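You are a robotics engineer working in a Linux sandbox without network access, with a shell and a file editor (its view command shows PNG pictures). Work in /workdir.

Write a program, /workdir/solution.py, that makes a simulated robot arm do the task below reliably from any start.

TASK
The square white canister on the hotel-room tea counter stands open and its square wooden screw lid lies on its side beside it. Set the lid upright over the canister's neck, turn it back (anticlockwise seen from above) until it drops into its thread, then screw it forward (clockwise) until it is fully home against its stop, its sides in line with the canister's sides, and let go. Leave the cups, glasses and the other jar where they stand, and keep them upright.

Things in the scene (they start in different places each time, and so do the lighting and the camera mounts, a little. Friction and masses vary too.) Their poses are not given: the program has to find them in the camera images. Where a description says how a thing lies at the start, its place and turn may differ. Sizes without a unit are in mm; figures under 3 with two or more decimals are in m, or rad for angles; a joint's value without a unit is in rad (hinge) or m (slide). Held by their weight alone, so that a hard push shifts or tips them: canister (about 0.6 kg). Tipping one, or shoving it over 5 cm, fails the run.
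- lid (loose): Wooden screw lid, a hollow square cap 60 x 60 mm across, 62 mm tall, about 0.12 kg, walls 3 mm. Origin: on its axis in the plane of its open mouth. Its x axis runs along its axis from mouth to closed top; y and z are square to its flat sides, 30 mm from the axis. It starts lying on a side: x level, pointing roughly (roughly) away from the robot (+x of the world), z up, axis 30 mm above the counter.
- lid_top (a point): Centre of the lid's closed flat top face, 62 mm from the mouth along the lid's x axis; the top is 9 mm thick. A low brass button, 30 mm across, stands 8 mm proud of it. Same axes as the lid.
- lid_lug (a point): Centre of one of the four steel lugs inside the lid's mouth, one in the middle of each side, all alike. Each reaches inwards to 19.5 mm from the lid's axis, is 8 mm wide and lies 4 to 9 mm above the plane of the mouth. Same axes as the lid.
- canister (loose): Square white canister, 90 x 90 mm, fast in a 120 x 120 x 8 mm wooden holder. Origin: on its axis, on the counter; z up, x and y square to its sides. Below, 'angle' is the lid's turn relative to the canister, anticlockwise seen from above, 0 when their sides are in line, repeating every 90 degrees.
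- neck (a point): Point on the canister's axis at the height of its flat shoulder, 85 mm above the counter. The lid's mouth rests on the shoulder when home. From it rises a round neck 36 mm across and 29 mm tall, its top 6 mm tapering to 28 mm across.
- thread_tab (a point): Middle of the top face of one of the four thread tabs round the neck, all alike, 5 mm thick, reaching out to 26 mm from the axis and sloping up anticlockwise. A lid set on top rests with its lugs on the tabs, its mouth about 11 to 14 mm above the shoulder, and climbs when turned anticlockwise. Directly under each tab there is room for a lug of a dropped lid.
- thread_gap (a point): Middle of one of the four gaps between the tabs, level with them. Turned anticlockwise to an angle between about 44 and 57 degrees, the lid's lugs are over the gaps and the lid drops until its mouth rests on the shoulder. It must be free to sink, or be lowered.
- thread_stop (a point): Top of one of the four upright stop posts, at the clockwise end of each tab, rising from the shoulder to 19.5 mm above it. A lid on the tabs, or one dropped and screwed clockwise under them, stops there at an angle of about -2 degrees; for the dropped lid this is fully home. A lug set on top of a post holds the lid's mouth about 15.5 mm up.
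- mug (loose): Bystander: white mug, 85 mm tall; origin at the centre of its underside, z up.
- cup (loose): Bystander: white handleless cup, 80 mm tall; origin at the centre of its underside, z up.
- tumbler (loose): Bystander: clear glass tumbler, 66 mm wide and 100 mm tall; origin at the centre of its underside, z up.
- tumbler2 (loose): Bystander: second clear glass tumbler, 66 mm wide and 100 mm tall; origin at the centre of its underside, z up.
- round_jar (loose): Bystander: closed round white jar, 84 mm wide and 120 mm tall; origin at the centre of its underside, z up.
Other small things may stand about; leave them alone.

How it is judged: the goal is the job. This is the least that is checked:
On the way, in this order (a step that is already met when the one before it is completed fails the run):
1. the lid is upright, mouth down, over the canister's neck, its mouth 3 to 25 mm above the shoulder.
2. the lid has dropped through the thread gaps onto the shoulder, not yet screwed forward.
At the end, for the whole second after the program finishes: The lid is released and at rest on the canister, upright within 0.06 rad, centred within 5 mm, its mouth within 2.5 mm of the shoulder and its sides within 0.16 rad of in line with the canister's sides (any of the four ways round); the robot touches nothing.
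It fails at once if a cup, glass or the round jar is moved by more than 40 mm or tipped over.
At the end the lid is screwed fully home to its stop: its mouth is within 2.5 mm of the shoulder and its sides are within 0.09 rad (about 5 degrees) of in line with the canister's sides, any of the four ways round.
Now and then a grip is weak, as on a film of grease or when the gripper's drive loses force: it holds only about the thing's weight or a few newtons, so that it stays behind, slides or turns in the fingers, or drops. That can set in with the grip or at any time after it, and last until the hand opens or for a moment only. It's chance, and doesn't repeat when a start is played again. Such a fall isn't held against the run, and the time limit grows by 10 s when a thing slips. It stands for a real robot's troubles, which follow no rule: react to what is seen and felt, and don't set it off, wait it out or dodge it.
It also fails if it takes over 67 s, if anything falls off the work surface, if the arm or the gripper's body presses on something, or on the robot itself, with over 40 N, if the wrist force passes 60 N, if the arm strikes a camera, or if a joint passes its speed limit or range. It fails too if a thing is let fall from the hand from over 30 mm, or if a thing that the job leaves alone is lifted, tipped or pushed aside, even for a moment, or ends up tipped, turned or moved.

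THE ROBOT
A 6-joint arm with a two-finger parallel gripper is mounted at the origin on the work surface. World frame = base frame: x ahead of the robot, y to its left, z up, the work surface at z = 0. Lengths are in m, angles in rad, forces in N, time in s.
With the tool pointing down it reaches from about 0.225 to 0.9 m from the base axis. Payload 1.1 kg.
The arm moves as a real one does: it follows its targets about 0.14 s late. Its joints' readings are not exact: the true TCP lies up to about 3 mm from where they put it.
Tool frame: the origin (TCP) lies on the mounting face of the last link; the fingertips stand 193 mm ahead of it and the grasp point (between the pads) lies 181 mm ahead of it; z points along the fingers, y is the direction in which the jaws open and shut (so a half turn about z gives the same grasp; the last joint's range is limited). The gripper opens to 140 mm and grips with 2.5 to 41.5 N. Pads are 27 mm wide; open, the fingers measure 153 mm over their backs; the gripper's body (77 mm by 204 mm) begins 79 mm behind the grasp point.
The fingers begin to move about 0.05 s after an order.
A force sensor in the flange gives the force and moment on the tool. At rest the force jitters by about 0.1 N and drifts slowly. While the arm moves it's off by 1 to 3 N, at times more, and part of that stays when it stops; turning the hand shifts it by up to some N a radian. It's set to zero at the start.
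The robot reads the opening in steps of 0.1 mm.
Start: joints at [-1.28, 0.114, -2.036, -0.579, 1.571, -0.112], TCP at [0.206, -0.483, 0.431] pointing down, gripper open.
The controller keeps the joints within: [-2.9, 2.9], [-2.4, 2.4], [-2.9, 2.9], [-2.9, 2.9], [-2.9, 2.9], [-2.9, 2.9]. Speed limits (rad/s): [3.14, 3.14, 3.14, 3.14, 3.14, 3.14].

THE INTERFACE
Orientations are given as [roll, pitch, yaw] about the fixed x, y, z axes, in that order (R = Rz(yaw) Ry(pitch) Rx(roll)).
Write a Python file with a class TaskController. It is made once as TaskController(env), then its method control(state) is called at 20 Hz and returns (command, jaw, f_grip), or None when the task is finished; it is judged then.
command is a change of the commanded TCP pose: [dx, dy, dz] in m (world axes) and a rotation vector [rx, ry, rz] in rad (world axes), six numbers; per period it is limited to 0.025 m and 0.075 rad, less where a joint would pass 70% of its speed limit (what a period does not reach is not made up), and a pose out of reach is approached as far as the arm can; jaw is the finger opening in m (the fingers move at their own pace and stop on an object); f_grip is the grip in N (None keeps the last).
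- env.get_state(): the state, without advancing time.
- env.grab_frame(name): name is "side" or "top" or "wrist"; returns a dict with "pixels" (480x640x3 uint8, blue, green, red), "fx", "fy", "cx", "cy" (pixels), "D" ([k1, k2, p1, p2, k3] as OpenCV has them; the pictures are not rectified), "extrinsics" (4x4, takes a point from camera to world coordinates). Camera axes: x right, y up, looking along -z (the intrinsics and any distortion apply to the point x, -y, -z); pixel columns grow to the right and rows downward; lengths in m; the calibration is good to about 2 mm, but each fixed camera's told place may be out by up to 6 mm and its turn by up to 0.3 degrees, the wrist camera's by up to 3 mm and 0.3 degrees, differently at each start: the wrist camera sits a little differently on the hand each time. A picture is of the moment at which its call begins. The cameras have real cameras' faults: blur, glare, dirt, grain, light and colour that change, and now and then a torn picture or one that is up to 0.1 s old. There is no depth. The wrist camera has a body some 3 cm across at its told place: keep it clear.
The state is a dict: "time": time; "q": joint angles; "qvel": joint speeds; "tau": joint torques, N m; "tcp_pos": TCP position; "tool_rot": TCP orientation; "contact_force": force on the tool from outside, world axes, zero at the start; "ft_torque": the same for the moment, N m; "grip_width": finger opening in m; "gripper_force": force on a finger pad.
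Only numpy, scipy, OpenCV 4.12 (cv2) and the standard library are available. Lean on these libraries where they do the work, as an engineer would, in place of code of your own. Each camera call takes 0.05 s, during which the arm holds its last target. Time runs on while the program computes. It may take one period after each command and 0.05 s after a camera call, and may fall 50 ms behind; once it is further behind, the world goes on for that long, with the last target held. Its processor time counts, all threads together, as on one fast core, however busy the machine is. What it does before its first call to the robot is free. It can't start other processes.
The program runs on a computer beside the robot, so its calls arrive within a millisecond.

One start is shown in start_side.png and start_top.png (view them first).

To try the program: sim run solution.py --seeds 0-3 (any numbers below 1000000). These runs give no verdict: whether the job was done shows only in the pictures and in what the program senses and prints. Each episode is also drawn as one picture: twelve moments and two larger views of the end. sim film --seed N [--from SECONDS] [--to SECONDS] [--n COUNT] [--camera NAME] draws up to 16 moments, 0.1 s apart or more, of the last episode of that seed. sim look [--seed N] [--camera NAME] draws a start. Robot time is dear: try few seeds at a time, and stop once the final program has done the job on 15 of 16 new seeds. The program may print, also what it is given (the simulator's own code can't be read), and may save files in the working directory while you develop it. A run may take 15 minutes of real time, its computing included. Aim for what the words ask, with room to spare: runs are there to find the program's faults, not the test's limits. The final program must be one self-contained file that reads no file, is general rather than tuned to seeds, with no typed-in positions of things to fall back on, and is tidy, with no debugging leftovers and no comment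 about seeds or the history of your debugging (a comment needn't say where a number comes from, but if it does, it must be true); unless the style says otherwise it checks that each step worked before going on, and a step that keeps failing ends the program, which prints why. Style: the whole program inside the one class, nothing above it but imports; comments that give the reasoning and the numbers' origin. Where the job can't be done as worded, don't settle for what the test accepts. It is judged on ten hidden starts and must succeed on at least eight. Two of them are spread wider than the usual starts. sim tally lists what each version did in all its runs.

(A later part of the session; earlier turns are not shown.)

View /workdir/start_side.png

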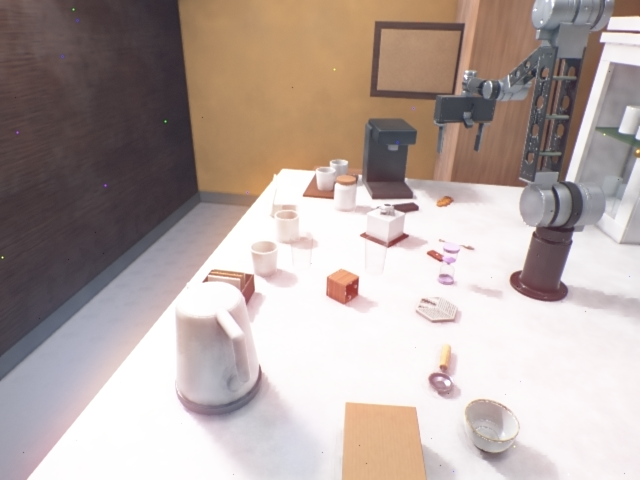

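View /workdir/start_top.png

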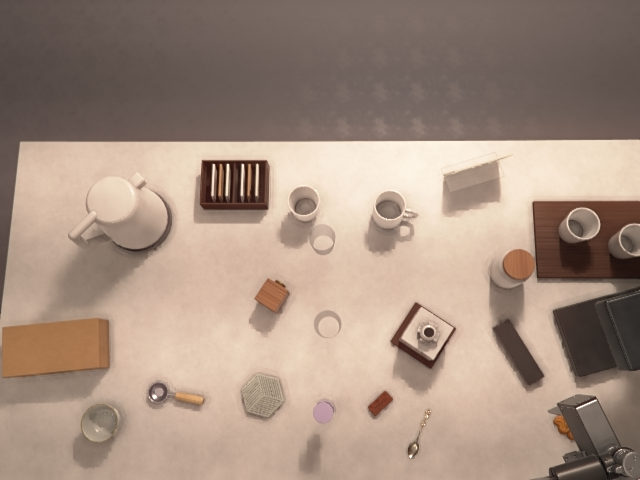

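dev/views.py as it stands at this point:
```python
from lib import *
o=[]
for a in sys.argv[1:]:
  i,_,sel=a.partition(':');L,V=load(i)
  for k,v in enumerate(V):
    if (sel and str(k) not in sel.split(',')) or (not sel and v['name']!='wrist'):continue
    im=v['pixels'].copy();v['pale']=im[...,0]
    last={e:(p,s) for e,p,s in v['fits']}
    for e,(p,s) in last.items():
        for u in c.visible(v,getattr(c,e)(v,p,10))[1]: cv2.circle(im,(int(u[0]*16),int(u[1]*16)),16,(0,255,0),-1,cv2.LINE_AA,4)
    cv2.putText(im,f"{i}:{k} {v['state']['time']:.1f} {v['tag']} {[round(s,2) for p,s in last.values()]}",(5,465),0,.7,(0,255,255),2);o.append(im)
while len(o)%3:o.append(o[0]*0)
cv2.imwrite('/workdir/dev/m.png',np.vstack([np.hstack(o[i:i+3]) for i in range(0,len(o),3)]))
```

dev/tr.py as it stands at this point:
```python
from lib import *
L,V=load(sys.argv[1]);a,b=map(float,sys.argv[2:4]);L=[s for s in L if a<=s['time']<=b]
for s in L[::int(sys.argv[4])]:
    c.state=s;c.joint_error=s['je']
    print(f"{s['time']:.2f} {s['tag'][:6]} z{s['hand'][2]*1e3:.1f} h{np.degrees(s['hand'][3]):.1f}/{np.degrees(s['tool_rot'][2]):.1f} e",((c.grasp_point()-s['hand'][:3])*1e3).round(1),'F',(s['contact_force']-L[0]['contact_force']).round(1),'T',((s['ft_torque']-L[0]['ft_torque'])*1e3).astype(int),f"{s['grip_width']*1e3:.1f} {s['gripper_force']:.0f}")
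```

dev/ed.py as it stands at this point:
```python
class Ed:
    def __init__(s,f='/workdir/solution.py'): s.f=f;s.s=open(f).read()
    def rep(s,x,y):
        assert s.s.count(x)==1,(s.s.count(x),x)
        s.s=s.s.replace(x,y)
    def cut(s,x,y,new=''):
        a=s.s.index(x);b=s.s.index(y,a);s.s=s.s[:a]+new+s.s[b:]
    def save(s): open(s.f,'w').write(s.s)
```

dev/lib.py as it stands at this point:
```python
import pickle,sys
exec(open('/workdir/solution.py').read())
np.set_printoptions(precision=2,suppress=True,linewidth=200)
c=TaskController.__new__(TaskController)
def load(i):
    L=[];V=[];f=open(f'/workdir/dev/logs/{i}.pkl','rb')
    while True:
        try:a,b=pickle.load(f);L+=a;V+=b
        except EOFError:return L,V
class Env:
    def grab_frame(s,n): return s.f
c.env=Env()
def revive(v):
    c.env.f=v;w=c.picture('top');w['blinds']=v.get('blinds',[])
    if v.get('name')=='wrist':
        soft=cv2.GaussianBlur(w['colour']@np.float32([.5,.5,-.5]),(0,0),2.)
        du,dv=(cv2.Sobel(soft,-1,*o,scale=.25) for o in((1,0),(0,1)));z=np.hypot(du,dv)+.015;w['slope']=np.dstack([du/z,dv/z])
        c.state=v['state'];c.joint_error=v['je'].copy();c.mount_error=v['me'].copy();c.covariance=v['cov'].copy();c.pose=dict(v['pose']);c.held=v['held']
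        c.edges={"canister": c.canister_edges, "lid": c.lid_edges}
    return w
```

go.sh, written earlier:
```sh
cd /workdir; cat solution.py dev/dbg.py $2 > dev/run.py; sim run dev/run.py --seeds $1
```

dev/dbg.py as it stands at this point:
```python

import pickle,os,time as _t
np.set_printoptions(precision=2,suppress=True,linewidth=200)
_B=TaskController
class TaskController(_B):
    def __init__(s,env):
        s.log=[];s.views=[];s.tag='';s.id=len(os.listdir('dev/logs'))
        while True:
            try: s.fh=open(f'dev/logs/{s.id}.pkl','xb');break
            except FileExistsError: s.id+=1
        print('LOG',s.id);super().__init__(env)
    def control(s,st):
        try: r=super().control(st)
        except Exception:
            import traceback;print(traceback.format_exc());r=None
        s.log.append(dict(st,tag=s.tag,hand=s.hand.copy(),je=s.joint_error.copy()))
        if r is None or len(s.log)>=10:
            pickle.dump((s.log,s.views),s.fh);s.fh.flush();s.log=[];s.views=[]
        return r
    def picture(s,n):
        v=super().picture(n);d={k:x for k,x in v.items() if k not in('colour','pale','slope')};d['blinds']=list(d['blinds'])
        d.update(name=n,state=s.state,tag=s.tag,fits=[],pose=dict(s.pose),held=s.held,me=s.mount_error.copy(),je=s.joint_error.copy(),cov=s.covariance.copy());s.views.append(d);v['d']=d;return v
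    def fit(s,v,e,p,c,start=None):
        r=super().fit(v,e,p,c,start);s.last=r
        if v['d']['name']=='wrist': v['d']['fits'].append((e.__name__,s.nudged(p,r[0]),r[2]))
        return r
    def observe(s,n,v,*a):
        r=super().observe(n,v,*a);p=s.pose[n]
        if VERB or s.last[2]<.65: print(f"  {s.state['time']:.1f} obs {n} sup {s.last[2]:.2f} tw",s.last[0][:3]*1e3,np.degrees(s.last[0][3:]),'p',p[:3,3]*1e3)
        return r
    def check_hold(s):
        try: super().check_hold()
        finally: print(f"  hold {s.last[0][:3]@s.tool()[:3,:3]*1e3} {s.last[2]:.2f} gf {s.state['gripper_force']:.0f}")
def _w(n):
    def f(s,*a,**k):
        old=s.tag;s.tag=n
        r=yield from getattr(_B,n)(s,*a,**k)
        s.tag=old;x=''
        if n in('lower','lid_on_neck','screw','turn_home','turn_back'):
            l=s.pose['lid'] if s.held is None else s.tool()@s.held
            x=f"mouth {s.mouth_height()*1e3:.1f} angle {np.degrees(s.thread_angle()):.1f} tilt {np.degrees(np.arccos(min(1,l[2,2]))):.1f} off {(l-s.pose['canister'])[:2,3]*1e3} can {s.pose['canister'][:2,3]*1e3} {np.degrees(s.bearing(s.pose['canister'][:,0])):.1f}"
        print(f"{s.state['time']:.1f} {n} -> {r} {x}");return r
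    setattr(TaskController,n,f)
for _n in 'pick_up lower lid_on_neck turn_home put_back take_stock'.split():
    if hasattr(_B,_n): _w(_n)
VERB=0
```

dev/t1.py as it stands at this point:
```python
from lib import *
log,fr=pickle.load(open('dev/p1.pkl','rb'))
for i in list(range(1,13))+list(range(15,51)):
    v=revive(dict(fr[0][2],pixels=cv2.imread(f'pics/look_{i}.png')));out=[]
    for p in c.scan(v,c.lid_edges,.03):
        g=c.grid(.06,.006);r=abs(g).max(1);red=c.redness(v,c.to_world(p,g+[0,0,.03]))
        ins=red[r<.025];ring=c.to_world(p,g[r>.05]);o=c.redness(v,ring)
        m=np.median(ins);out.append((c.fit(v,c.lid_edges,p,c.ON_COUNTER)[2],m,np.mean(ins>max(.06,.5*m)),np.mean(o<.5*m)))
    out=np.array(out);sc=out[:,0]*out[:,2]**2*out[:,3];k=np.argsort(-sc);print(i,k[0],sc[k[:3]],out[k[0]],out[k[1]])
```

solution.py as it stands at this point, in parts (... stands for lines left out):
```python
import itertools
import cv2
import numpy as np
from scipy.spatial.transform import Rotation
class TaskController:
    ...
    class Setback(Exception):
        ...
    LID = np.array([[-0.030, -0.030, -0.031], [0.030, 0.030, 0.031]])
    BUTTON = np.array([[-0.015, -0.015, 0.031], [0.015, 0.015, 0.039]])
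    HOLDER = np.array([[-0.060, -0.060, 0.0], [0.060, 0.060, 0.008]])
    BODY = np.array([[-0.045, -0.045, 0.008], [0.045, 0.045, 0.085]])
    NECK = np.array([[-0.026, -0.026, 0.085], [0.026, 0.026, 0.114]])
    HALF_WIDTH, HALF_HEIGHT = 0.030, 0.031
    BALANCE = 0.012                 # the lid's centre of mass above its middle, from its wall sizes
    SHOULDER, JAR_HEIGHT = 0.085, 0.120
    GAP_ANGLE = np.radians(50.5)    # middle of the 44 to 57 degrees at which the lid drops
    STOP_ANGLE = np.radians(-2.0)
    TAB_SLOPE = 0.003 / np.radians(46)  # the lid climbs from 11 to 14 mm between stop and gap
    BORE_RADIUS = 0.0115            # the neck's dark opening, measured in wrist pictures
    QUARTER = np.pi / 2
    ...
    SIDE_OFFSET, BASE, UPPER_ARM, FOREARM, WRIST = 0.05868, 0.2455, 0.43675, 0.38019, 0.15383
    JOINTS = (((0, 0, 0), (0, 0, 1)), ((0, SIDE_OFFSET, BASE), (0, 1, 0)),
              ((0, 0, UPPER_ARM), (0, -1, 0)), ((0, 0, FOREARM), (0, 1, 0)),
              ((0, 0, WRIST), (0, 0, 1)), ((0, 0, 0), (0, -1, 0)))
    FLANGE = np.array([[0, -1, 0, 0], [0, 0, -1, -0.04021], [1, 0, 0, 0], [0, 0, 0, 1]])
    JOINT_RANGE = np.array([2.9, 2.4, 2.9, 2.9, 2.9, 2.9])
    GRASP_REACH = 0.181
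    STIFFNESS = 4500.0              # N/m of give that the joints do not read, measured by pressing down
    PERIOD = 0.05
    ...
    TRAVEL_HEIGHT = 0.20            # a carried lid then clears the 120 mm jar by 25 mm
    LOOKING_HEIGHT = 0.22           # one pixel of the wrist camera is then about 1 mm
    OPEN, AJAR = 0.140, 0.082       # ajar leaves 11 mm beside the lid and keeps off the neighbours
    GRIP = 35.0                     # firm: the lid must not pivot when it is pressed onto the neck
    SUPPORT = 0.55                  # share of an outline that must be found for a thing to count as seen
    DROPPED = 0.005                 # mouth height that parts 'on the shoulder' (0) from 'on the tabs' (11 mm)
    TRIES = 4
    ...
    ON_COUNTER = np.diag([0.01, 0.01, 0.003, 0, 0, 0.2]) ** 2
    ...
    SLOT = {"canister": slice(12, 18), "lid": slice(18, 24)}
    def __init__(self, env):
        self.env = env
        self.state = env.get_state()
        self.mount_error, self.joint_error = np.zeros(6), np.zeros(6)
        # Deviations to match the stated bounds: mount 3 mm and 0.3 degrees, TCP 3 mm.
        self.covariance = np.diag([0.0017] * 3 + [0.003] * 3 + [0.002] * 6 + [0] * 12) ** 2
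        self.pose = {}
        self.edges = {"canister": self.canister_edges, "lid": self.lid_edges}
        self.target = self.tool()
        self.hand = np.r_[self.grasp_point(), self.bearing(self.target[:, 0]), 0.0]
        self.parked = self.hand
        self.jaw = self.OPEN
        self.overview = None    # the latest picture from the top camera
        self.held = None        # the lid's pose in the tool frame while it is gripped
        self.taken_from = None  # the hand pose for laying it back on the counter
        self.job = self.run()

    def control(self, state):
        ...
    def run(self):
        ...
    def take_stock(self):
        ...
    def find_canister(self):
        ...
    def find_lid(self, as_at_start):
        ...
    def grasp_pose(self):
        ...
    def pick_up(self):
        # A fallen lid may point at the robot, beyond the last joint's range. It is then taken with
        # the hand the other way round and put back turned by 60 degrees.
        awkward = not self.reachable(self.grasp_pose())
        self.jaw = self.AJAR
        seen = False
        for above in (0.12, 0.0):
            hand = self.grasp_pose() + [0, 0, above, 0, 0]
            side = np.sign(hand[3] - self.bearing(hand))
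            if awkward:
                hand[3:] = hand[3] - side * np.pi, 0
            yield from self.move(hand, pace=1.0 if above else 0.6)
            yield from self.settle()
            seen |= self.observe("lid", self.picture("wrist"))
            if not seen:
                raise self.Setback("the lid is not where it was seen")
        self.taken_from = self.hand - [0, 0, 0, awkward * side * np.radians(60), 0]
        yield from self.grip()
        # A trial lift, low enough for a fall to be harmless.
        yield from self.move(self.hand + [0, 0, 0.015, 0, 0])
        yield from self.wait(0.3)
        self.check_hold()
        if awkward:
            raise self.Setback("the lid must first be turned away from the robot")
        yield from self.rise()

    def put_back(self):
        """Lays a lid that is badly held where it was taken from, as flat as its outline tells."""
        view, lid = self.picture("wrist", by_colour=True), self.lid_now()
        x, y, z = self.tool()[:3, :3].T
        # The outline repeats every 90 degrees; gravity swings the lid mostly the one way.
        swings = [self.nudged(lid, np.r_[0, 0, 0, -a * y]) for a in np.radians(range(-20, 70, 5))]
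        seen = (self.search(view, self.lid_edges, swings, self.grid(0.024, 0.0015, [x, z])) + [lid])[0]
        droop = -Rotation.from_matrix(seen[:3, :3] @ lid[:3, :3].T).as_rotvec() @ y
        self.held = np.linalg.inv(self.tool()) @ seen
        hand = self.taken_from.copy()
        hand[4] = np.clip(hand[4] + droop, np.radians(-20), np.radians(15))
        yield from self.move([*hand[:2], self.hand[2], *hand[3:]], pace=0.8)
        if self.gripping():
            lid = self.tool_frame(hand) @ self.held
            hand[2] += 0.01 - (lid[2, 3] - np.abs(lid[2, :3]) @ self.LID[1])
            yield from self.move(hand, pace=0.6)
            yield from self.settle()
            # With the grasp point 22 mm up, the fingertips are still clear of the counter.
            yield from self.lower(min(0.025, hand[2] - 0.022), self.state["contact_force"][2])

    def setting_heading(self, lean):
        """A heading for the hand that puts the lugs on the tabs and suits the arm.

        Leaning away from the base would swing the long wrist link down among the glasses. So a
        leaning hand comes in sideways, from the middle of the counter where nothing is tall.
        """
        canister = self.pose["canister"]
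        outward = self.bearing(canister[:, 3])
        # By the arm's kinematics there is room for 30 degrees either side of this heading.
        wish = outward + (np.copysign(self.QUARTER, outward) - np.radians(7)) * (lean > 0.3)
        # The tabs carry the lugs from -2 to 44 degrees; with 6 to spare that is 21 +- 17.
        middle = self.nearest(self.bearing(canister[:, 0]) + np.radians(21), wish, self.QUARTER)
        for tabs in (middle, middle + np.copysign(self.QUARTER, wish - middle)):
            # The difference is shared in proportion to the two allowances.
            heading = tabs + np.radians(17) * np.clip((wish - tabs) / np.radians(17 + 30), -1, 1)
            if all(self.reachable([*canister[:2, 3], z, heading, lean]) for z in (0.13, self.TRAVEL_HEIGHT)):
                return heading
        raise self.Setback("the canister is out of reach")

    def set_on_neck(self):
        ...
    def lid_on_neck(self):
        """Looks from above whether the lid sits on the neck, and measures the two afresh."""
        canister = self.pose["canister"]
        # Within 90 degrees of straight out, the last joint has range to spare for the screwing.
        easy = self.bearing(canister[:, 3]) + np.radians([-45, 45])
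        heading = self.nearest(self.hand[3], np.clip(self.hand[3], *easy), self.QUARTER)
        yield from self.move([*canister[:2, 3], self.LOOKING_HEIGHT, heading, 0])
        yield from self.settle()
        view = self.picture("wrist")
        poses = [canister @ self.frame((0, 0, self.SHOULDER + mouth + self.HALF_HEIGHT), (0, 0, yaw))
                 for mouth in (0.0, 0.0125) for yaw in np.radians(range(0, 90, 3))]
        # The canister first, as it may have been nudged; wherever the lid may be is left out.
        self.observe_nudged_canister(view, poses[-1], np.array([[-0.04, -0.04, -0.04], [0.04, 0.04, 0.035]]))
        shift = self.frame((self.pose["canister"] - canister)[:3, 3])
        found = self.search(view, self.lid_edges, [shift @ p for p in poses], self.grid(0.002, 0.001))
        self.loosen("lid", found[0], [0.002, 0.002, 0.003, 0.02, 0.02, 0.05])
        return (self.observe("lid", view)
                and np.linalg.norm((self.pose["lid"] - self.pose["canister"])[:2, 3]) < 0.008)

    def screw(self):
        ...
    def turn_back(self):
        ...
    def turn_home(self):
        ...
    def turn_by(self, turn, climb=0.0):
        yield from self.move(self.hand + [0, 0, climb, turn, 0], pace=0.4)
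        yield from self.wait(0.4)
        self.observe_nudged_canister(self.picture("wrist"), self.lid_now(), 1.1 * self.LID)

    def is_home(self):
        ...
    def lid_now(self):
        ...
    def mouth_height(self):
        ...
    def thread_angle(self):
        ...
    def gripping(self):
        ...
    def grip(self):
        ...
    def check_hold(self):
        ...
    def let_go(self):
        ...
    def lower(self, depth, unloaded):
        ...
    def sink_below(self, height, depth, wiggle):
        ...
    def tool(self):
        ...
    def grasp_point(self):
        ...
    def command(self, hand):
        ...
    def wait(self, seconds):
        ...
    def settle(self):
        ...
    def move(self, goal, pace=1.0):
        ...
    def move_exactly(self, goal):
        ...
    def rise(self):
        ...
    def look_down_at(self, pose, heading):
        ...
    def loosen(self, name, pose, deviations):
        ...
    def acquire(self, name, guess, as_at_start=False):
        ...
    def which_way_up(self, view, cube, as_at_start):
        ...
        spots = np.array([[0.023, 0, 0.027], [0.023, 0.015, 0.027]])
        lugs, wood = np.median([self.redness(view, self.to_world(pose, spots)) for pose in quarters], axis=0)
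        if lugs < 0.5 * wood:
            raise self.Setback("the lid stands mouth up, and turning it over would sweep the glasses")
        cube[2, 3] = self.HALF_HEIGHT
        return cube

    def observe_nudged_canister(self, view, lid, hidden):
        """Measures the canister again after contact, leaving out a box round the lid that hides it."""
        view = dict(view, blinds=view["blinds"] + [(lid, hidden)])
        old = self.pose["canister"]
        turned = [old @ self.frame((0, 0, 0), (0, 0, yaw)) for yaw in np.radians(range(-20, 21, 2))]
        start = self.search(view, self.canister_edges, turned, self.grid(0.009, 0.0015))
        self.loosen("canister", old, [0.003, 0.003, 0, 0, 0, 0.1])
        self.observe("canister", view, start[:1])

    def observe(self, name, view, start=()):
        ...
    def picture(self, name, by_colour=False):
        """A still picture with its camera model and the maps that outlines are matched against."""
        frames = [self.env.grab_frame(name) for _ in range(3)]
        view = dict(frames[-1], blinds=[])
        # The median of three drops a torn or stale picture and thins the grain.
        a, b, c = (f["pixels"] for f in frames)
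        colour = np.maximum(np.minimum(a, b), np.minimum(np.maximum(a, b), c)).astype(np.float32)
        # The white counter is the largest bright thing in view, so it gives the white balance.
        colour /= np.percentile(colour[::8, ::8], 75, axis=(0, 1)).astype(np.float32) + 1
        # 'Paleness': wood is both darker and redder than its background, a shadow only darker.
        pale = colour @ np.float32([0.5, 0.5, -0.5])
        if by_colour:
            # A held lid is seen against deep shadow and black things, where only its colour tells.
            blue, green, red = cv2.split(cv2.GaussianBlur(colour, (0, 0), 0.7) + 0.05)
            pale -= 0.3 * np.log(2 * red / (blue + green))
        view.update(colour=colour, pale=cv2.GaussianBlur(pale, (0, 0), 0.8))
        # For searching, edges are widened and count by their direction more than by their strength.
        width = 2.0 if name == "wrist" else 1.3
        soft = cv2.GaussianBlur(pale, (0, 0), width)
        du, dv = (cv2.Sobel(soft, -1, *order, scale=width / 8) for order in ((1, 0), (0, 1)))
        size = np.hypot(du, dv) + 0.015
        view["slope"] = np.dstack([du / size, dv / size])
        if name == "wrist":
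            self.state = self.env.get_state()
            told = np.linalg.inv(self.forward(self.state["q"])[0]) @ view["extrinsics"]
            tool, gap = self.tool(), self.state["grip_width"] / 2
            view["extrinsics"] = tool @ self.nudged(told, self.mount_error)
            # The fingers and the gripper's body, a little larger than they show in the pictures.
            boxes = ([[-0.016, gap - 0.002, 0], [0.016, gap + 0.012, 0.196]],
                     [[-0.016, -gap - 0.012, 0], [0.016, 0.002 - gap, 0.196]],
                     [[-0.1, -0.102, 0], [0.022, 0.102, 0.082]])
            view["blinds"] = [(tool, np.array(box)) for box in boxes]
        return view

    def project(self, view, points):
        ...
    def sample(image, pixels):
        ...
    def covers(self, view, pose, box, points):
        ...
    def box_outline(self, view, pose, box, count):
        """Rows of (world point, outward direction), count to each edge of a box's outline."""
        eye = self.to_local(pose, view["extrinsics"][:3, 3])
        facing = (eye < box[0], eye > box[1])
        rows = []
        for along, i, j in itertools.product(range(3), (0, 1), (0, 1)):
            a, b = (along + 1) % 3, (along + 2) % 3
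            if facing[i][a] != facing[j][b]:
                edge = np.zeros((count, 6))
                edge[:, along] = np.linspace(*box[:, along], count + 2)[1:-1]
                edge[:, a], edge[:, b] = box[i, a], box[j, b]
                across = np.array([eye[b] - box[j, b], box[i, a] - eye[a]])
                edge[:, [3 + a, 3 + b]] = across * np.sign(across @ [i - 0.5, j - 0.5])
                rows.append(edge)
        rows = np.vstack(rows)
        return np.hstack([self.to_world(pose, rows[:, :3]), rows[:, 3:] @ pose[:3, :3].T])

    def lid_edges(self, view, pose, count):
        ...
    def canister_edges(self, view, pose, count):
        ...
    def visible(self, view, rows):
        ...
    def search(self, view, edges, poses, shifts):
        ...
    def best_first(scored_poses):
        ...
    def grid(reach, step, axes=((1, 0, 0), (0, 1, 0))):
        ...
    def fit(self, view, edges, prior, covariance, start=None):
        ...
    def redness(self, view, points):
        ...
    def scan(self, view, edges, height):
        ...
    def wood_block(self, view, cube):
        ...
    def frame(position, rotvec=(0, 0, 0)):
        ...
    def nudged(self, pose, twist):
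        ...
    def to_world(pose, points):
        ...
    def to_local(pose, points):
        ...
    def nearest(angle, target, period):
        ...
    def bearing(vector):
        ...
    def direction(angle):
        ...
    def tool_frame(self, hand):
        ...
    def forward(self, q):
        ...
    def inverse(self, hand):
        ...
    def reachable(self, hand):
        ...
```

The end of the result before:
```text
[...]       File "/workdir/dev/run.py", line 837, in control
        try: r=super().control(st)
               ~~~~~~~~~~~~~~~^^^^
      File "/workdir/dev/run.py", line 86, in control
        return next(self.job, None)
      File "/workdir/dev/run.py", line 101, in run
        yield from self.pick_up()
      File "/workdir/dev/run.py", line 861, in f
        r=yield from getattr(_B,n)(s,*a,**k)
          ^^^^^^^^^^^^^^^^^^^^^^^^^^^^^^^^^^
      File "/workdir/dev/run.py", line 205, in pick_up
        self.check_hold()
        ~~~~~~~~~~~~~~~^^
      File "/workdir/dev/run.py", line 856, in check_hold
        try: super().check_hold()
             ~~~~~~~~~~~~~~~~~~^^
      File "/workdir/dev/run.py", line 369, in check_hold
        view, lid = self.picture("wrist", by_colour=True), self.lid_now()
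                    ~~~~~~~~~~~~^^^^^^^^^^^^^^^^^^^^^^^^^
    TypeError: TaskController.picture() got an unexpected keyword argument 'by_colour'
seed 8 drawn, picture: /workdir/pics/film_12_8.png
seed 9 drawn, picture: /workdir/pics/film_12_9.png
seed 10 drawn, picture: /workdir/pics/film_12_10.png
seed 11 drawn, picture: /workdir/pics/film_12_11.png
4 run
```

```bash
cd /workdir; sed -i 's/def picture(s,n):/def picture(s,n,**kw):/; s/super().picture(n)/super().picture(n,**kw)/' dev/dbg.py; bash dev/go.sh 8 > dev/o.txt; cat dev/o.txt; grep -q Traceback dev/o.txt || bash dev/go.sh 9-11
```

```text
seed 8: ran (36.77 s, 0.77 s of it while the program computed)
  peaks (forces smoothed over 0.04 s; joint_speed as a share of its limit): {'wrist_N': 6.59, 'joint_speed': 0.56}
  printed:
    LOG 11
      12.3 obs lid sup 0.62 tw [-0.32  0.22  0.89] [-0.05 -0.07 -0.04] p [ 547.84 -277.82   30.  ]
      hold [-0.36  0.17 -0.17] 0.74 gf 35
    14.3 pick_up -> None 
      hold [ 0.71 -0.27 -1.43] 0.85 gf 35
      hold [ 0.54 -0.25 -1.13] 0.89 gf 35
    21.0 lower -> None mouth 14.1 angle 12.1 tilt 0.1 off [-0.5   0.08] can [501.98 269.25] 24.7
    24.4 lid_on_neck -> True mouth 12.5 angle 7.1 tilt 0.3 off [0.23 0.31] can [501.72 269.35] 24.8
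    30.7 lower -> None mouth 0.5 angle 50.5 tilt 0.3 off [-1.2  0.4] can [502.04 269.33] 24.8
    33.7 turn_home -> None mouth 1.3 angle -2.7 tilt 0.3 off [ 0.33 -0.15] can [501.6  269.51] 23.5
    35.5 lid_on_neck -> True mouth -0.3 angle -1.7 tilt 0.2 off [0.58 0.12] can [501.4  269.72] 23.4
    The lid is screwed home.
seed 8 drawn, picture: /workdir/pics/film_13_8.png
1 run
seed 9: ran (34.73 s, 0.78 s of it while the program computed)
  peaks (forces smoothed over 0.04 s; joint_speed as a share of its limit): {'wrist_N': 4.43, 'joint_speed': 0.56}
  printed:
    LOG 12
      hold [-1.34  0.55  1.3 ] 0.84 gf 35
    13.2 pick_up -> None 
      hold [-0.37  0.63  0.24] 0.83 gf 35
      hold [-0.58  0.64  0.74] 0.92 gf 35
    19.8 lower -> None mouth 14.7 angle 30.1 tilt 0.1 off [-0.27  0.01] can [ 581.48 -132.64] 24.0
    23.2 lid_on_neck -> True mouth 12.5 angle 29.8 tilt 0.2 off [-0.76 -0.5 ] can [ 581.55 -132.99] 23.9
    28.6 lower -> None mouth -0.2 angle 50.5 tilt 0.3 off [-1.12  0.42] can [ 581.49 -133.27] 23.9
    31.6 turn_home -> None mouth 0.5 angle -2.8 tilt 0.2 off [ 0.66 -0.37] can [ 579.87 -132.96] 22.7
    33.4 lid_on_neck -> True mouth -0.2 angle -2.0 tilt 0.3 off [ 0.13 -0.75] can [ 580.31 -132.91] 22.7
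    The lid is screwed home.
seed 10: ran (42.65 s, 0.85 s of it while the program computed)
  peaks (forces smoothed over 0.04 s; joint_speed as a share of its limit): {'wrist_N': 5.67, 'joint_speed': 0.47}
  printed:
    LOG 13
      hold [9.47 0.51 8.15] 0.45 gf 4
    Setback at 11.6 s: the lid has moved in the fingers.
    15.2 lower -> None mouth -98.3 angle 48.7 tilt 85.0 off [ -74.37 -304.62] can [588.07  92.12] 60.0
    15.2 put_back -> None 
    17.6 take_stock -> False 
      hold [-1.16 -0.37  0.85] 0.91 gf 35
    22.4 pick_up -> None 
      hold [-0.37 -0.36 -0.12] 0.84 gf 35
      hold [-0.58 -0.32  0.72] 0.94 gf 35
    28.3 lower -> None mouth 14.9 angle 24.9 tilt 0.1 off [-0.37 -0.03] can [588.3   91.59] 60.0
      30.9 obs canister sup 0.54 tw [-1.24 -1.94  0.05] [-0.06 -0.17  1.1 ] p [588.3   91.59   0.  ]
    30.9 lid_on_neck -> True mouth 13.2 angle 24.8 tilt 0.6 off [-0.27  0.55] can [588.3   91.59] 60.0
    36.5 lower -> None mouth 0.6 angle 50.6 tilt 0.6 off [-0.95  0.7 ] can [587.84  91.04] 59.9
    39.5 turn_home -> None mouth 1.4 angle -1.4 tilt 0.6 off [0.27 0.17] can [587.24  91.42] 57.3
    41.3 lid_on_neck -> True mouth -0.8 angle -1.4 tilt 0.3 off [0.14 0.28] can [586.95  91.33] 57.3
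    The lid is screwed home.
seed 11: ran (33.53 s, 0.78 s of it while the program computed)
  peaks (forces smoothed over 0.04 s; joint_speed as a share of its limit): {'wrist_N': 4.06, 'joint_speed': 0.46}
  printed:
    LOG 14
      hold [-0.22 -0.19 -0.04] 0.95 gf 35
    13.3 pick_up -> None 
      hold [ 0.19 -0.3  -0.71] 0.99 gf 35
      hold [ 0.15 -0.23 -0.33] 0.99 gf 35
    19.4 lower -> None mouth 14.9 angle 35.8 tilt 0.0 off [ 0.14 -0.05] can [472.09 255.92] 49.6
    22.3 lid_on_neck -> True mouth 13.1 angle 35.7 tilt 0.6 off [0.06 0.97] can [472.32 255.31] 49.5
    27.5 lower -> None mouth 0.3 angle 50.6 tilt 0.6 off [-0.94  0.3 ] can [472.27 255.53] 49.4
    30.5 turn_home -> None mouth 1.2 angle -2.8 tilt 0.6 off [0.54 0.26] can [472.16 255.52] 48.2
    32.2 lid_on_neck -> True mouth 0.1 angle -2.0 tilt 0.4 off [0.57 0.91] can [471.92 255.19] 48.0
    The lid is screwed home.
seed 9 drawn, picture: /workdir/pics/film_16_9.png
seed 10 drawn, picture: /workdir/pics/film_16_10.png
seed 11 drawn, picture: /workdir/pics/film_16_11.png
3 run
```

```bash
cd /workdir; python3 dev/views.py 13:6,7,8,14,16,17 11:5,12 12:12; python3 dev/tr.py 13 10.4 15.6 4
```

View /workdir/dev/m.png

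```text
10.45 pick_u z36.0 h18.7/18.8 e [0.7 0.4 0.9] F [0. 0. 0.] T [0 0 0] 82.0 0
10.65 pick_u z36.0 h18.7/18.7 e [0.5 0.3 0.6] F [-0.   0.8  1.1] T [ 45  43 -12] 59.9 35
10.85 pick_u z39.4 h18.7/18.7 e [ 0.4  0.2 -2.8] F [0.1 0.5 1. ] T [ 22 -10  -2] 60.0 5
11.05 pick_u z51.0 h18.7/18.8 e [ -1.    0.5 -10.8] F [-0.6 -0.2 -1.2] T [-13 -54  11] 60.0 4
11.25 pick_u z51.0 h18.7/18.7 e [ 0.1  0.1 -0.1] F [-0.1  0.1 -0.4] T [ 49 -12   2] 60.0 4
11.75 put_ba z51.0 h18.7/18.7 e [0.1 0.1 0.4] F [-0.2 -0.3 -0.4] T [-21 -17  19] 60.0 4
11.95 put_ba z51.0 h18.7/18.7 e [0.1 0.1 0.4] F [-0.1 -0.1 -0.3] T [-7 -2  9] 60.0 4
12.15 put_ba z60.4 h18.7/18.7 e [-0.   0.1 -8.7] F [ 0.7 -0.2 -0.7] T [-30 -61  28] 60.0 4
12.35 put_ba z63.4 h18.7/18.7 e [ 0.2  0.  -2.4] F [ 1.4 -0.1 -0.1] T [41 30 22] 59.9 4
12.55 put_ba z63.4 h18.7/18.7 e [ 0.5 -0.1  0.7] F [ 0.6 -0.5  0.6] T [-35 -16  49] 59.9 4
12.75 lower z61.0 h18.7/18.7 e [ 0.4 -0.1  3.1] F [ 0.6 -0.5  1.2] T [-40  10  43] 59.9 4
12.95 lower z58.6 h18.7/18.7 e [ 0.7 -0.2  3.3] F [0.7 0.4 1.4] T [54 53  2] 59.9 4
13.15 lower z56.2 h18.7/18.7 e [ 0.7 -0.2  3. ] F [0.2 0.2 1.1] T [-94   3  44] 60.0 4
13.35 lower z53.8 h18.7/18.7 e [ 0.4 -0.   2.7] F [ 0.2 -0.1  0.7] T [-75  -5  58] 60.0 4
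13.55 lower z51.4 h18.7/18.7 e [0.3 0.  2.6] F [ 0.8 -0.   1.5] T [-120   -5   53] 60.0 4
13.75 lower z49.0 h18.7/18.7 e [0.2 0.  2.6] F [0.4 0.2 1.2] T [-113  -10   46] 60.0 4
13.95 lower z46.6 h18.7/18.7 e [0.2 0.  2.6] F [ 0.5 -0.3  1.2] T [-110    2   58] 60.0 4
14.15 lower z44.2 h18.7/18.7 e [0.2 0.  2.6] F [ 0.7 -0.4  0.9] T [-119   -5   51] 60.0 4
14.35 lower z41.8 h18.7/18.7 e [0.2 0.  2.6] F [0.  0.4 0.9] T [-131  -26   30] 60.0 4
14.55 lower z39.4 h18.7/18.7 e [0.2 0.1 2.6] F [-0.2 -0.3  0.7] T [-100  -15   39] 60.0 4
14.75 lower z38.2 h18.7/18.7 e [0.3 0.2 1.4] F [-0.1  0.4  0.9] T [-119  -34   29] 60.0 4
14.95 lower z38.2 h18.7/18.7 e [0.2 0.2 0.4] F [0.1 0.2 0.5] T [-89  13  31] 60.0 4
15.15 take_s z38.2 h18.7/18.7 e [0.2 0.2 0.4] F [0.3 0.4 0.4] T [-80  21  25] 60.0 4
15.35 take_s z38.2 h18.7/18.7 e [0.1 0.3 0.3] F [0.1 0.6 0.3] T [ 3  5 15] 79.0 0
15.55 take_s z43.2 h18.7/18.7 e [ 0.1  0.3 -4.7] F [0.2 0.5 0.1] T [ 5  2 10] 82.0 0
```

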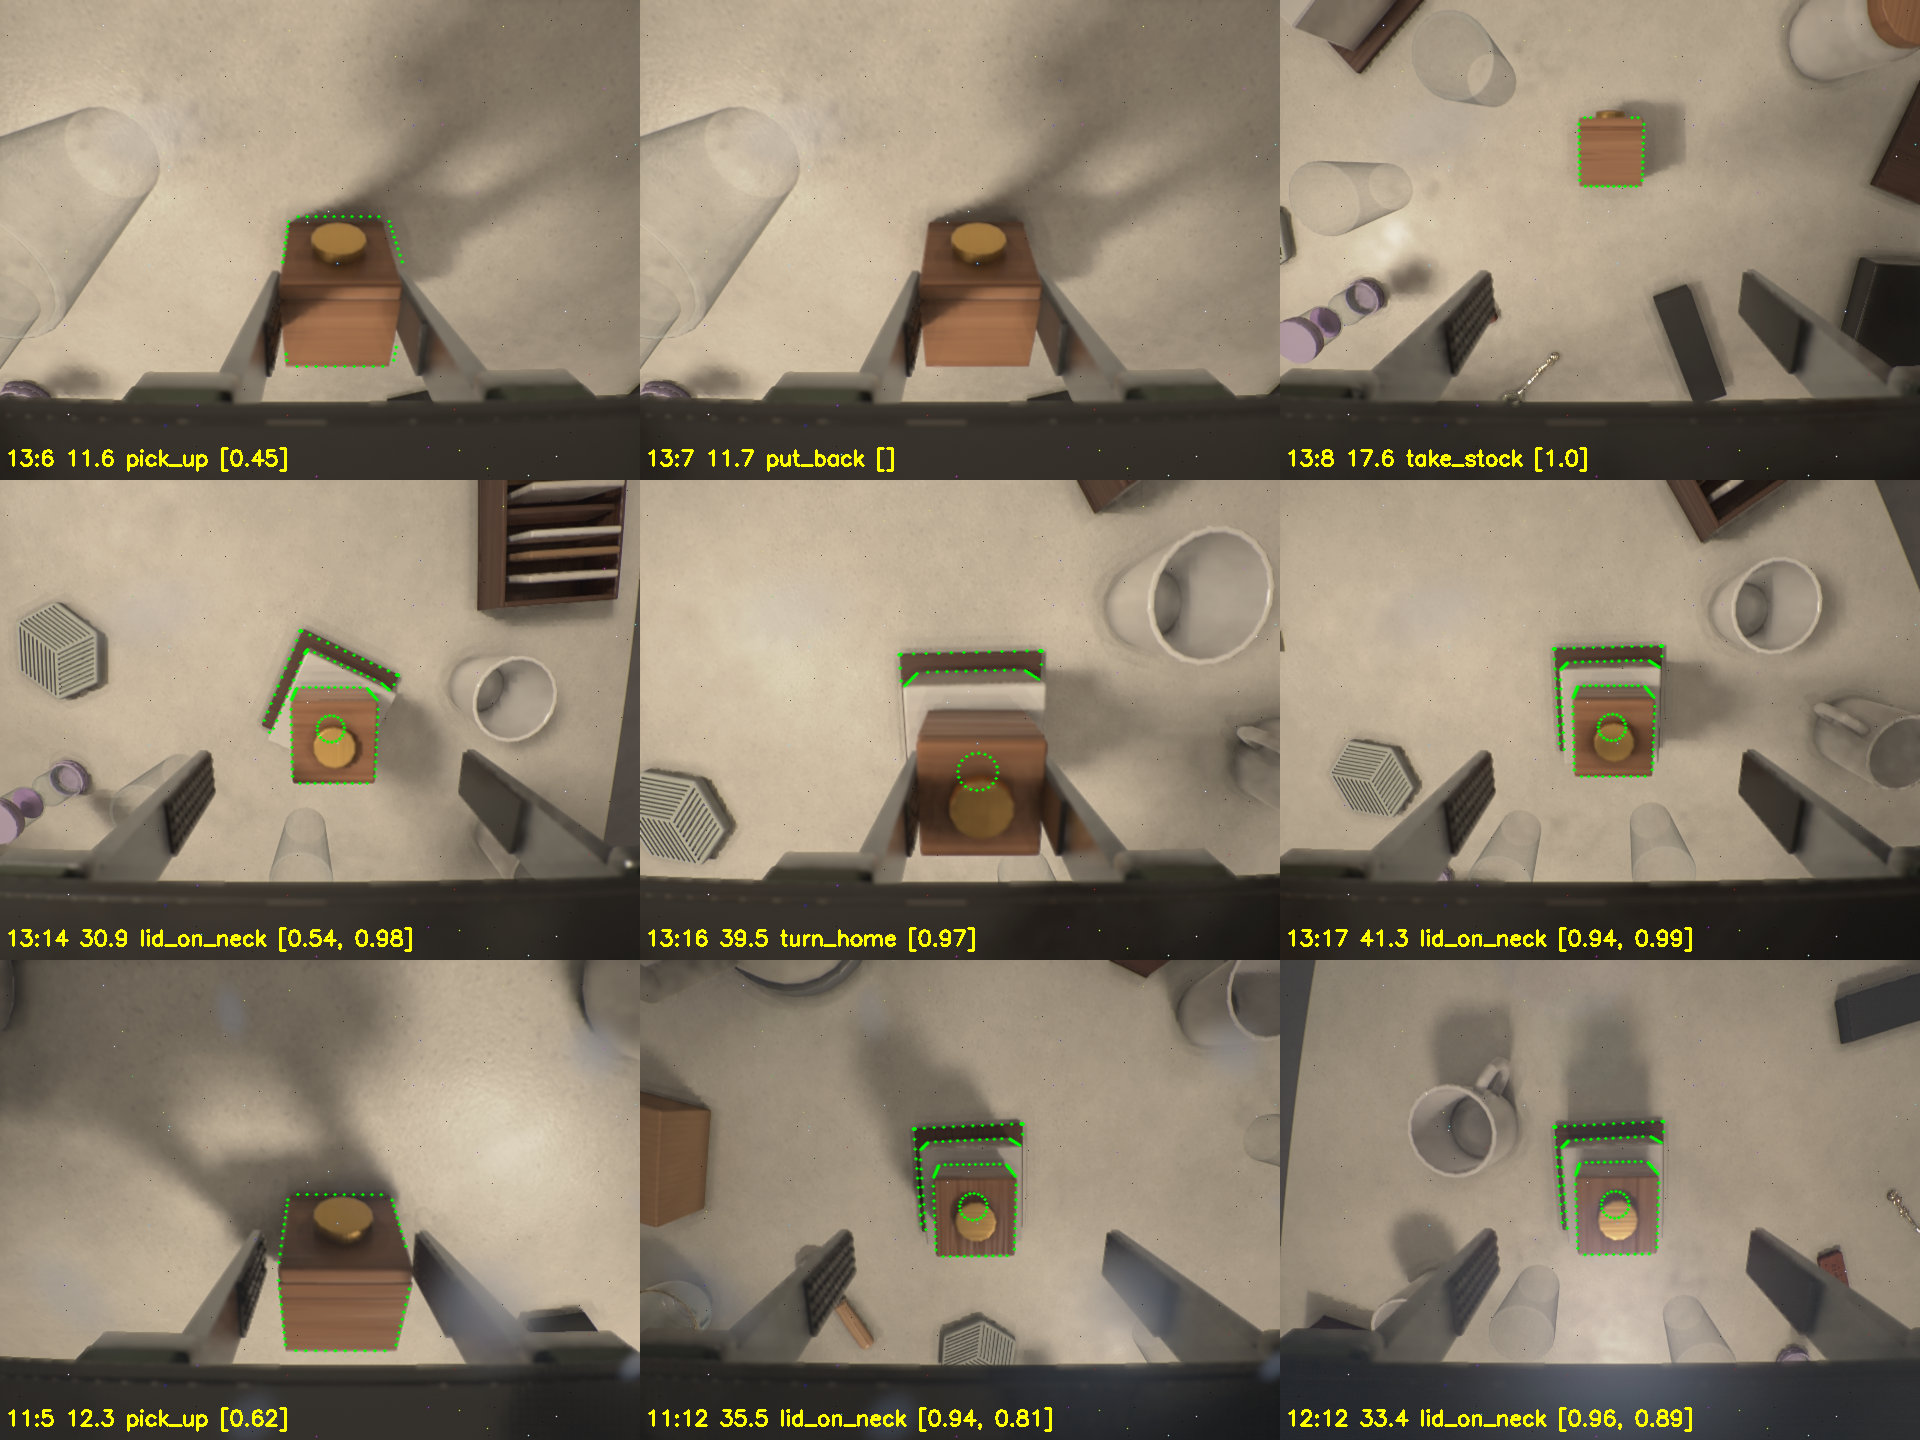

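```bash
cd /workdir; cat > dev/edit4.py <<'E'
from ed import Ed
e=Ed()
e.rep('''            told = np.linalg.inv(self.forward(self.state["q"])[0]) @ view["extrinsics"]\n''','')
e.rep("self.nudged(told, self.mount_error)","self.nudged(self.mount, self.mount_error)")
e.rep("        self.hand = np.r_[self.grasp_point()",'''        self.mount = np.linalg.inv(self.target) @ env.grab_frame("wrist")["extrinsics"]
        self.hand = np.r_[self.grasp_point()''')
e.cut("        # A trial lift","    def put_back",'''        # First a trial lift, low enough for a fall to be harmless. A doubtful hold is never carried
        # off over the glasses.
        for height in (self.hand[2] + 0.015, self.TRAVEL_HEIGHT):
            yield from self.move([*self.hand[:2], height, *self.hand[3:]])
            yield from self.wait(0.2)
            self.check_hold()
            if self.state["gripper_force"] < self.GRIP / 2:
                raise self.Setback("the grip has gone weak")
            if awkward:
                raise self.Setback("the lid must first be turned away from the robot")

''')
e.cut("            hand[2] += 0.01 - (lid","    def setting_heading",'''            underside = lid[2, 3] - np.abs(lid[2, :3]) @ self.LID[1]
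            hand[2] = min(hand[2] + 0.01 - min(underside, 0), self.hand[2])
            yield from self.move(hand, pace=0.6)
            yield from self.settle()
            # The last 10 mm go by touch, but hardly lower than at the pick, for the neighbours' sake.
            yield from self.lower(hand[2] - self.taken_from[2] + 0.003, self.state["contact_force"][2])

''')
e.cut("        # The canister first, as it may","    def screw",'''        found = self.search(view, self.lid_edges, poses, self.grid(0.012, 0.0015))
        self.loosen("lid", found[0], [0.003, 0.003, 0.005, 0.01, 0.01, 0.05])
        seen = self.observe("lid", view)
        self.observe_nudged_canister(view, lidded=seen)
        return seen and np.linalg.norm((self.pose["lid"] - self.pose["canister"])[:2, 3]) < 0.008

''')
e.rep('self.observe_nudged_canister(self.picture("wrist"), self.lid_now(), 1.1 * self.LID)','self.observe_nudged_canister(self.picture("wrist"), lidded=True)')
e.cut("    def observe_nudged_canister",'        old = self.pose["canister"]','''    def observe_nudged_canister(self, view, lidded):
        """Measures the canister again after contact, leaving out what the lid hides."""
        if lidded:
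            view = dict(view, blinds=view["blinds"] + [(self.lid_now(), 1.1 * self.LID)])
''')
e.rep('''                edge = np.zeros((count, 6))
                edge[:, along] = np.linspace(*box[:, along], count + 2)[1:-1]
                edge[:, a], edge[:, b] = box[i, a], box[j, b]
                across = np.array([eye[b] - box[j, b], box[i, a] - eye[a]])
''','''                across = np.array([eye[b] - box[j, b], box[i, a] - eye[a]])
                # Edges that are short, or seen end on, get fewer points.
                share = size[along] / size.max() * np.linalg.norm(across) / np.linalg.norm(eye)
                edge = np.zeros((max(1, round(count * share)), 6))
                edge[:, along] = np.linspace(*box[:, along], len(edge) + 2)[1:-1]
                edge[:, a], edge[:, b] = box[i, a], box[j, b]
''')
e.rep("        facing = (eye < box[0], eye > box[1])\n","        facing, size = (eye < box[0], eye > box[1]), box[1] - box[0]\n")
e.rep("count to each edge of","about count to each edge of")
e.save()
E
python3 dev/edit4.py; sed -i 's/for p in c.scan/for _,p in c.scan/' dev/t1.py; python3 dev/t1.py | awk '{print $1,$3,$4}' | tr '\n' ';'
cat > dev/t4.py <<'E'
from lib import *
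for i in (0,5,6,11,12,13,14):
  L,V=load(i)
  for k,v in enumerate(V):
    if v['tag']=='lid_on_neck':
      w=revive(v);c.held=None;c.hand=np.zeros(5);c.move=lambda *a:iter(());c.settle=c.move;c.picture=lambda n:w
      f0=c.fit;S=[]
      def f(*a): r=f0(*a);S.append(r[2]);return r
      c.fit=f
      try: next(c.lid_on_neck())
      except StopIteration as e: print(i,k,e.value,np.array(S),round(c.mouth_height()*1e3,1),np.degrees(c.thread_angle()).round(1),(c.pose['lid']-c.pose['canister'])[:2,3]*1e3)
      del c.picture,c.fit
E
python3 dev/t4.py
cat > dev/f_weak.py <<'E'

_D=TaskController
class TaskController(_D):
    n=0;t0=None
    def set_on_neck(s):
        s.n+=1
        if s.n==1: s.t0=s.state['time']
        return (yield from super().set_on_neck())
    def control(s,st):
        r=super().control(st)
        if r and s.t0 and s.jaw>0: s.t0=None
        if r and s.t0 and st['time']>s.t0+(0.4,1.6)[s.id%2]: r=(r[0],(0.07,0)[s.id%2],2.5)
        return r
E
bash dev/go.sh 12-13 dev/f_weak.py
```

```text
1 [0.86 0.64;2 [0.89 0.38;3 [0.68 0.43;4 [0.72 0.72;5 [0.62 0.41;6 [0.88 0.45;7 [0.88 0.39;8 [0.68 0.32;9 [0.69 0.63;10 [0.86 0.58;11 [0.8 0.3;12 [0.92 0.45;15 [0.74 0.46;16 [0.86 0.5;17 [0.65 0.53;18 [0.93 0.42;19 [0.73 0.56;20 [0.91 0.37;21 [0.83 0.56;22 [0.88 0.34;23 [0.93 0.4;24 [0.9 0.33;25 [0.93 0.52;26 [0.8 0.29;27 [0.63 0.46;28 [0.92 0.54;29 [0.86 0.38;30 [0.88 0.55;31 [0.91 0.43;32 [0.92 0.5;33 [0.46 0.36;34 [0.65 0.49;35 [0.87 0.56;36 [0.8 0.5;37 [0.75 0.5;38 [0.85 0.53;39 [0.75 0.54;40 [0.85 0.41;41 [0.87 0.51;42 [0.89 0.27;43 [0.64 0.59;44 [0.87 0.56;45 [0.9 0.54;46 [0.89 0.42;47 [0.88 0.56;48 [0.65 0.52;49 [0.86 0.48;50 [0.65 0.5;0 9 True [0.85 0.96] 12.4 12.1 [ 0.15 -0.96]
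0 10 True [0.85 0.99] -0.5 -1.9 [ 0.45 -0.86]
5 9 True [0.76 0.96] 11.9 7.5 [ 0.22 -0.66]
5 12 True [0.74 0.99] -1.0 -1.9 [ 0.56 -0.46]
6 14 True [0.83 0.84] 13.0 30.7 [-0.26 -0.81]
6 17 False [0.73 0.97] 15.9 -1.9 [6.19 5.21]
11 9 True [0.77 0.99] 13.0 7.2 [-0.04  0.02]
11 12 True [0.82 0.99] 0.4 -1.7 [0.43 0.04]
12 9 True [0.87 0.8 ] 13.1 29.7 [-0.42 -0.36]
12 12 True [0.83 0.97] 0.0 -1.9 [-0.11 -0.22]
13 14 True [1.   0.86] 13.2 24.9 [0.05 0.76]
13 17 True [0.99 0.99] -0.6 -1.1 [ 0.03 -0.16]
14 9 True [0.98 0.93] 13.2 35.8 [-0.   1.3]
14 12 True [1.   0.96] 0.0 -1.9 [0.32 0.18]
seed 12: ran (34.33 s, 0.72 s of it while the program computed)
  peaks (forces smoothed over 0.04 s; joint_speed as a share of its limit): {'wrist_N': 4.4, 'joint_speed': 0.45}
  printed:
    LOG 15
      hold [-0.78  0.05  0.84] 0.90 gf 35
      hold [-0.37 -0.06  0.18] 0.92 gf 35
    12.0 pick_up -> None 
      hold [-1.18  0.23  1.4 ] 0.78 gf 2
      hold [-1.04  0.18  1.28] 0.95 gf 2
    17.9 lower -> None mouth 15.0 angle 12.1 tilt 0.1 off [-0.26  0.06] can [ 497.4  -221.37] 62.6
    20.7 lid_on_neck -> True mouth 12.9 angle 12.1 tilt 0.2 off [-0.41 -0.81] can [ 497.64 -221.88] 62.4
    26.8 lower -> None mouth 0.8 angle 50.5 tilt 0.2 off [-0.53  0.06] can [ 497.27 -221.79] 62.5
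    29.8 turn_home -> None mouth 1.3 angle -2.7 tilt 0.2 off [-0.52 -0.32] can [ 497.04 -221.67] 61.1
    33.0 lid_on_neck -> True mouth 0.0 angle -1.9 tilt 0.5 off [ 0.3  -0.03] can [ 497.53 -221.51] 61.2
    The lid is screwed home.
seed 13: ran (25.27 s, 0.88 s of it while the program computed)
  peaks (forces smoothed over 0.04 s; joint_speed as a share of its limit): {'wrist_N': 2.32, 'joint_speed': 0.47}
  printed:
    LOG 16
      11.9 obs lid sup 0.64 tw [-0.91  0.49 -0.04] [ 0.   -0.11 -0.01] p [543.13 168.32  30.  ]
      hold [-1.51 -0.01  1.88] 0.89 gf 35
      hold [-0.26  0.01  0.22] 0.86 gf 35
    14.1 pick_up -> None 
      hold [-0.16  0.29 -0.08] 0.86 gf 0
    Setback at 16.5 s: the lid has slipped out of the fingers.
      19.0 obs lid sup 0.32 tw [ 0.8  -2.04 -1.39] [ 0.05 -0.1  -2.91] p [ 515.24 -264.24  116.  ]
    19.0 lid_on_neck -> False mouth 0.0 angle 3.0 tilt 0.0 off [ 11.95 -12.1 ] can [ 503.29 -252.14] 69.6
    Giving up: the lid stands mouth up, and turning it over would sweep the glasses.
seed 12 drawn, picture: /workdir/pics/film_18_12.png
seed 13 drawn, picture: /workdir/pics/film_18_13.png
2 run
```

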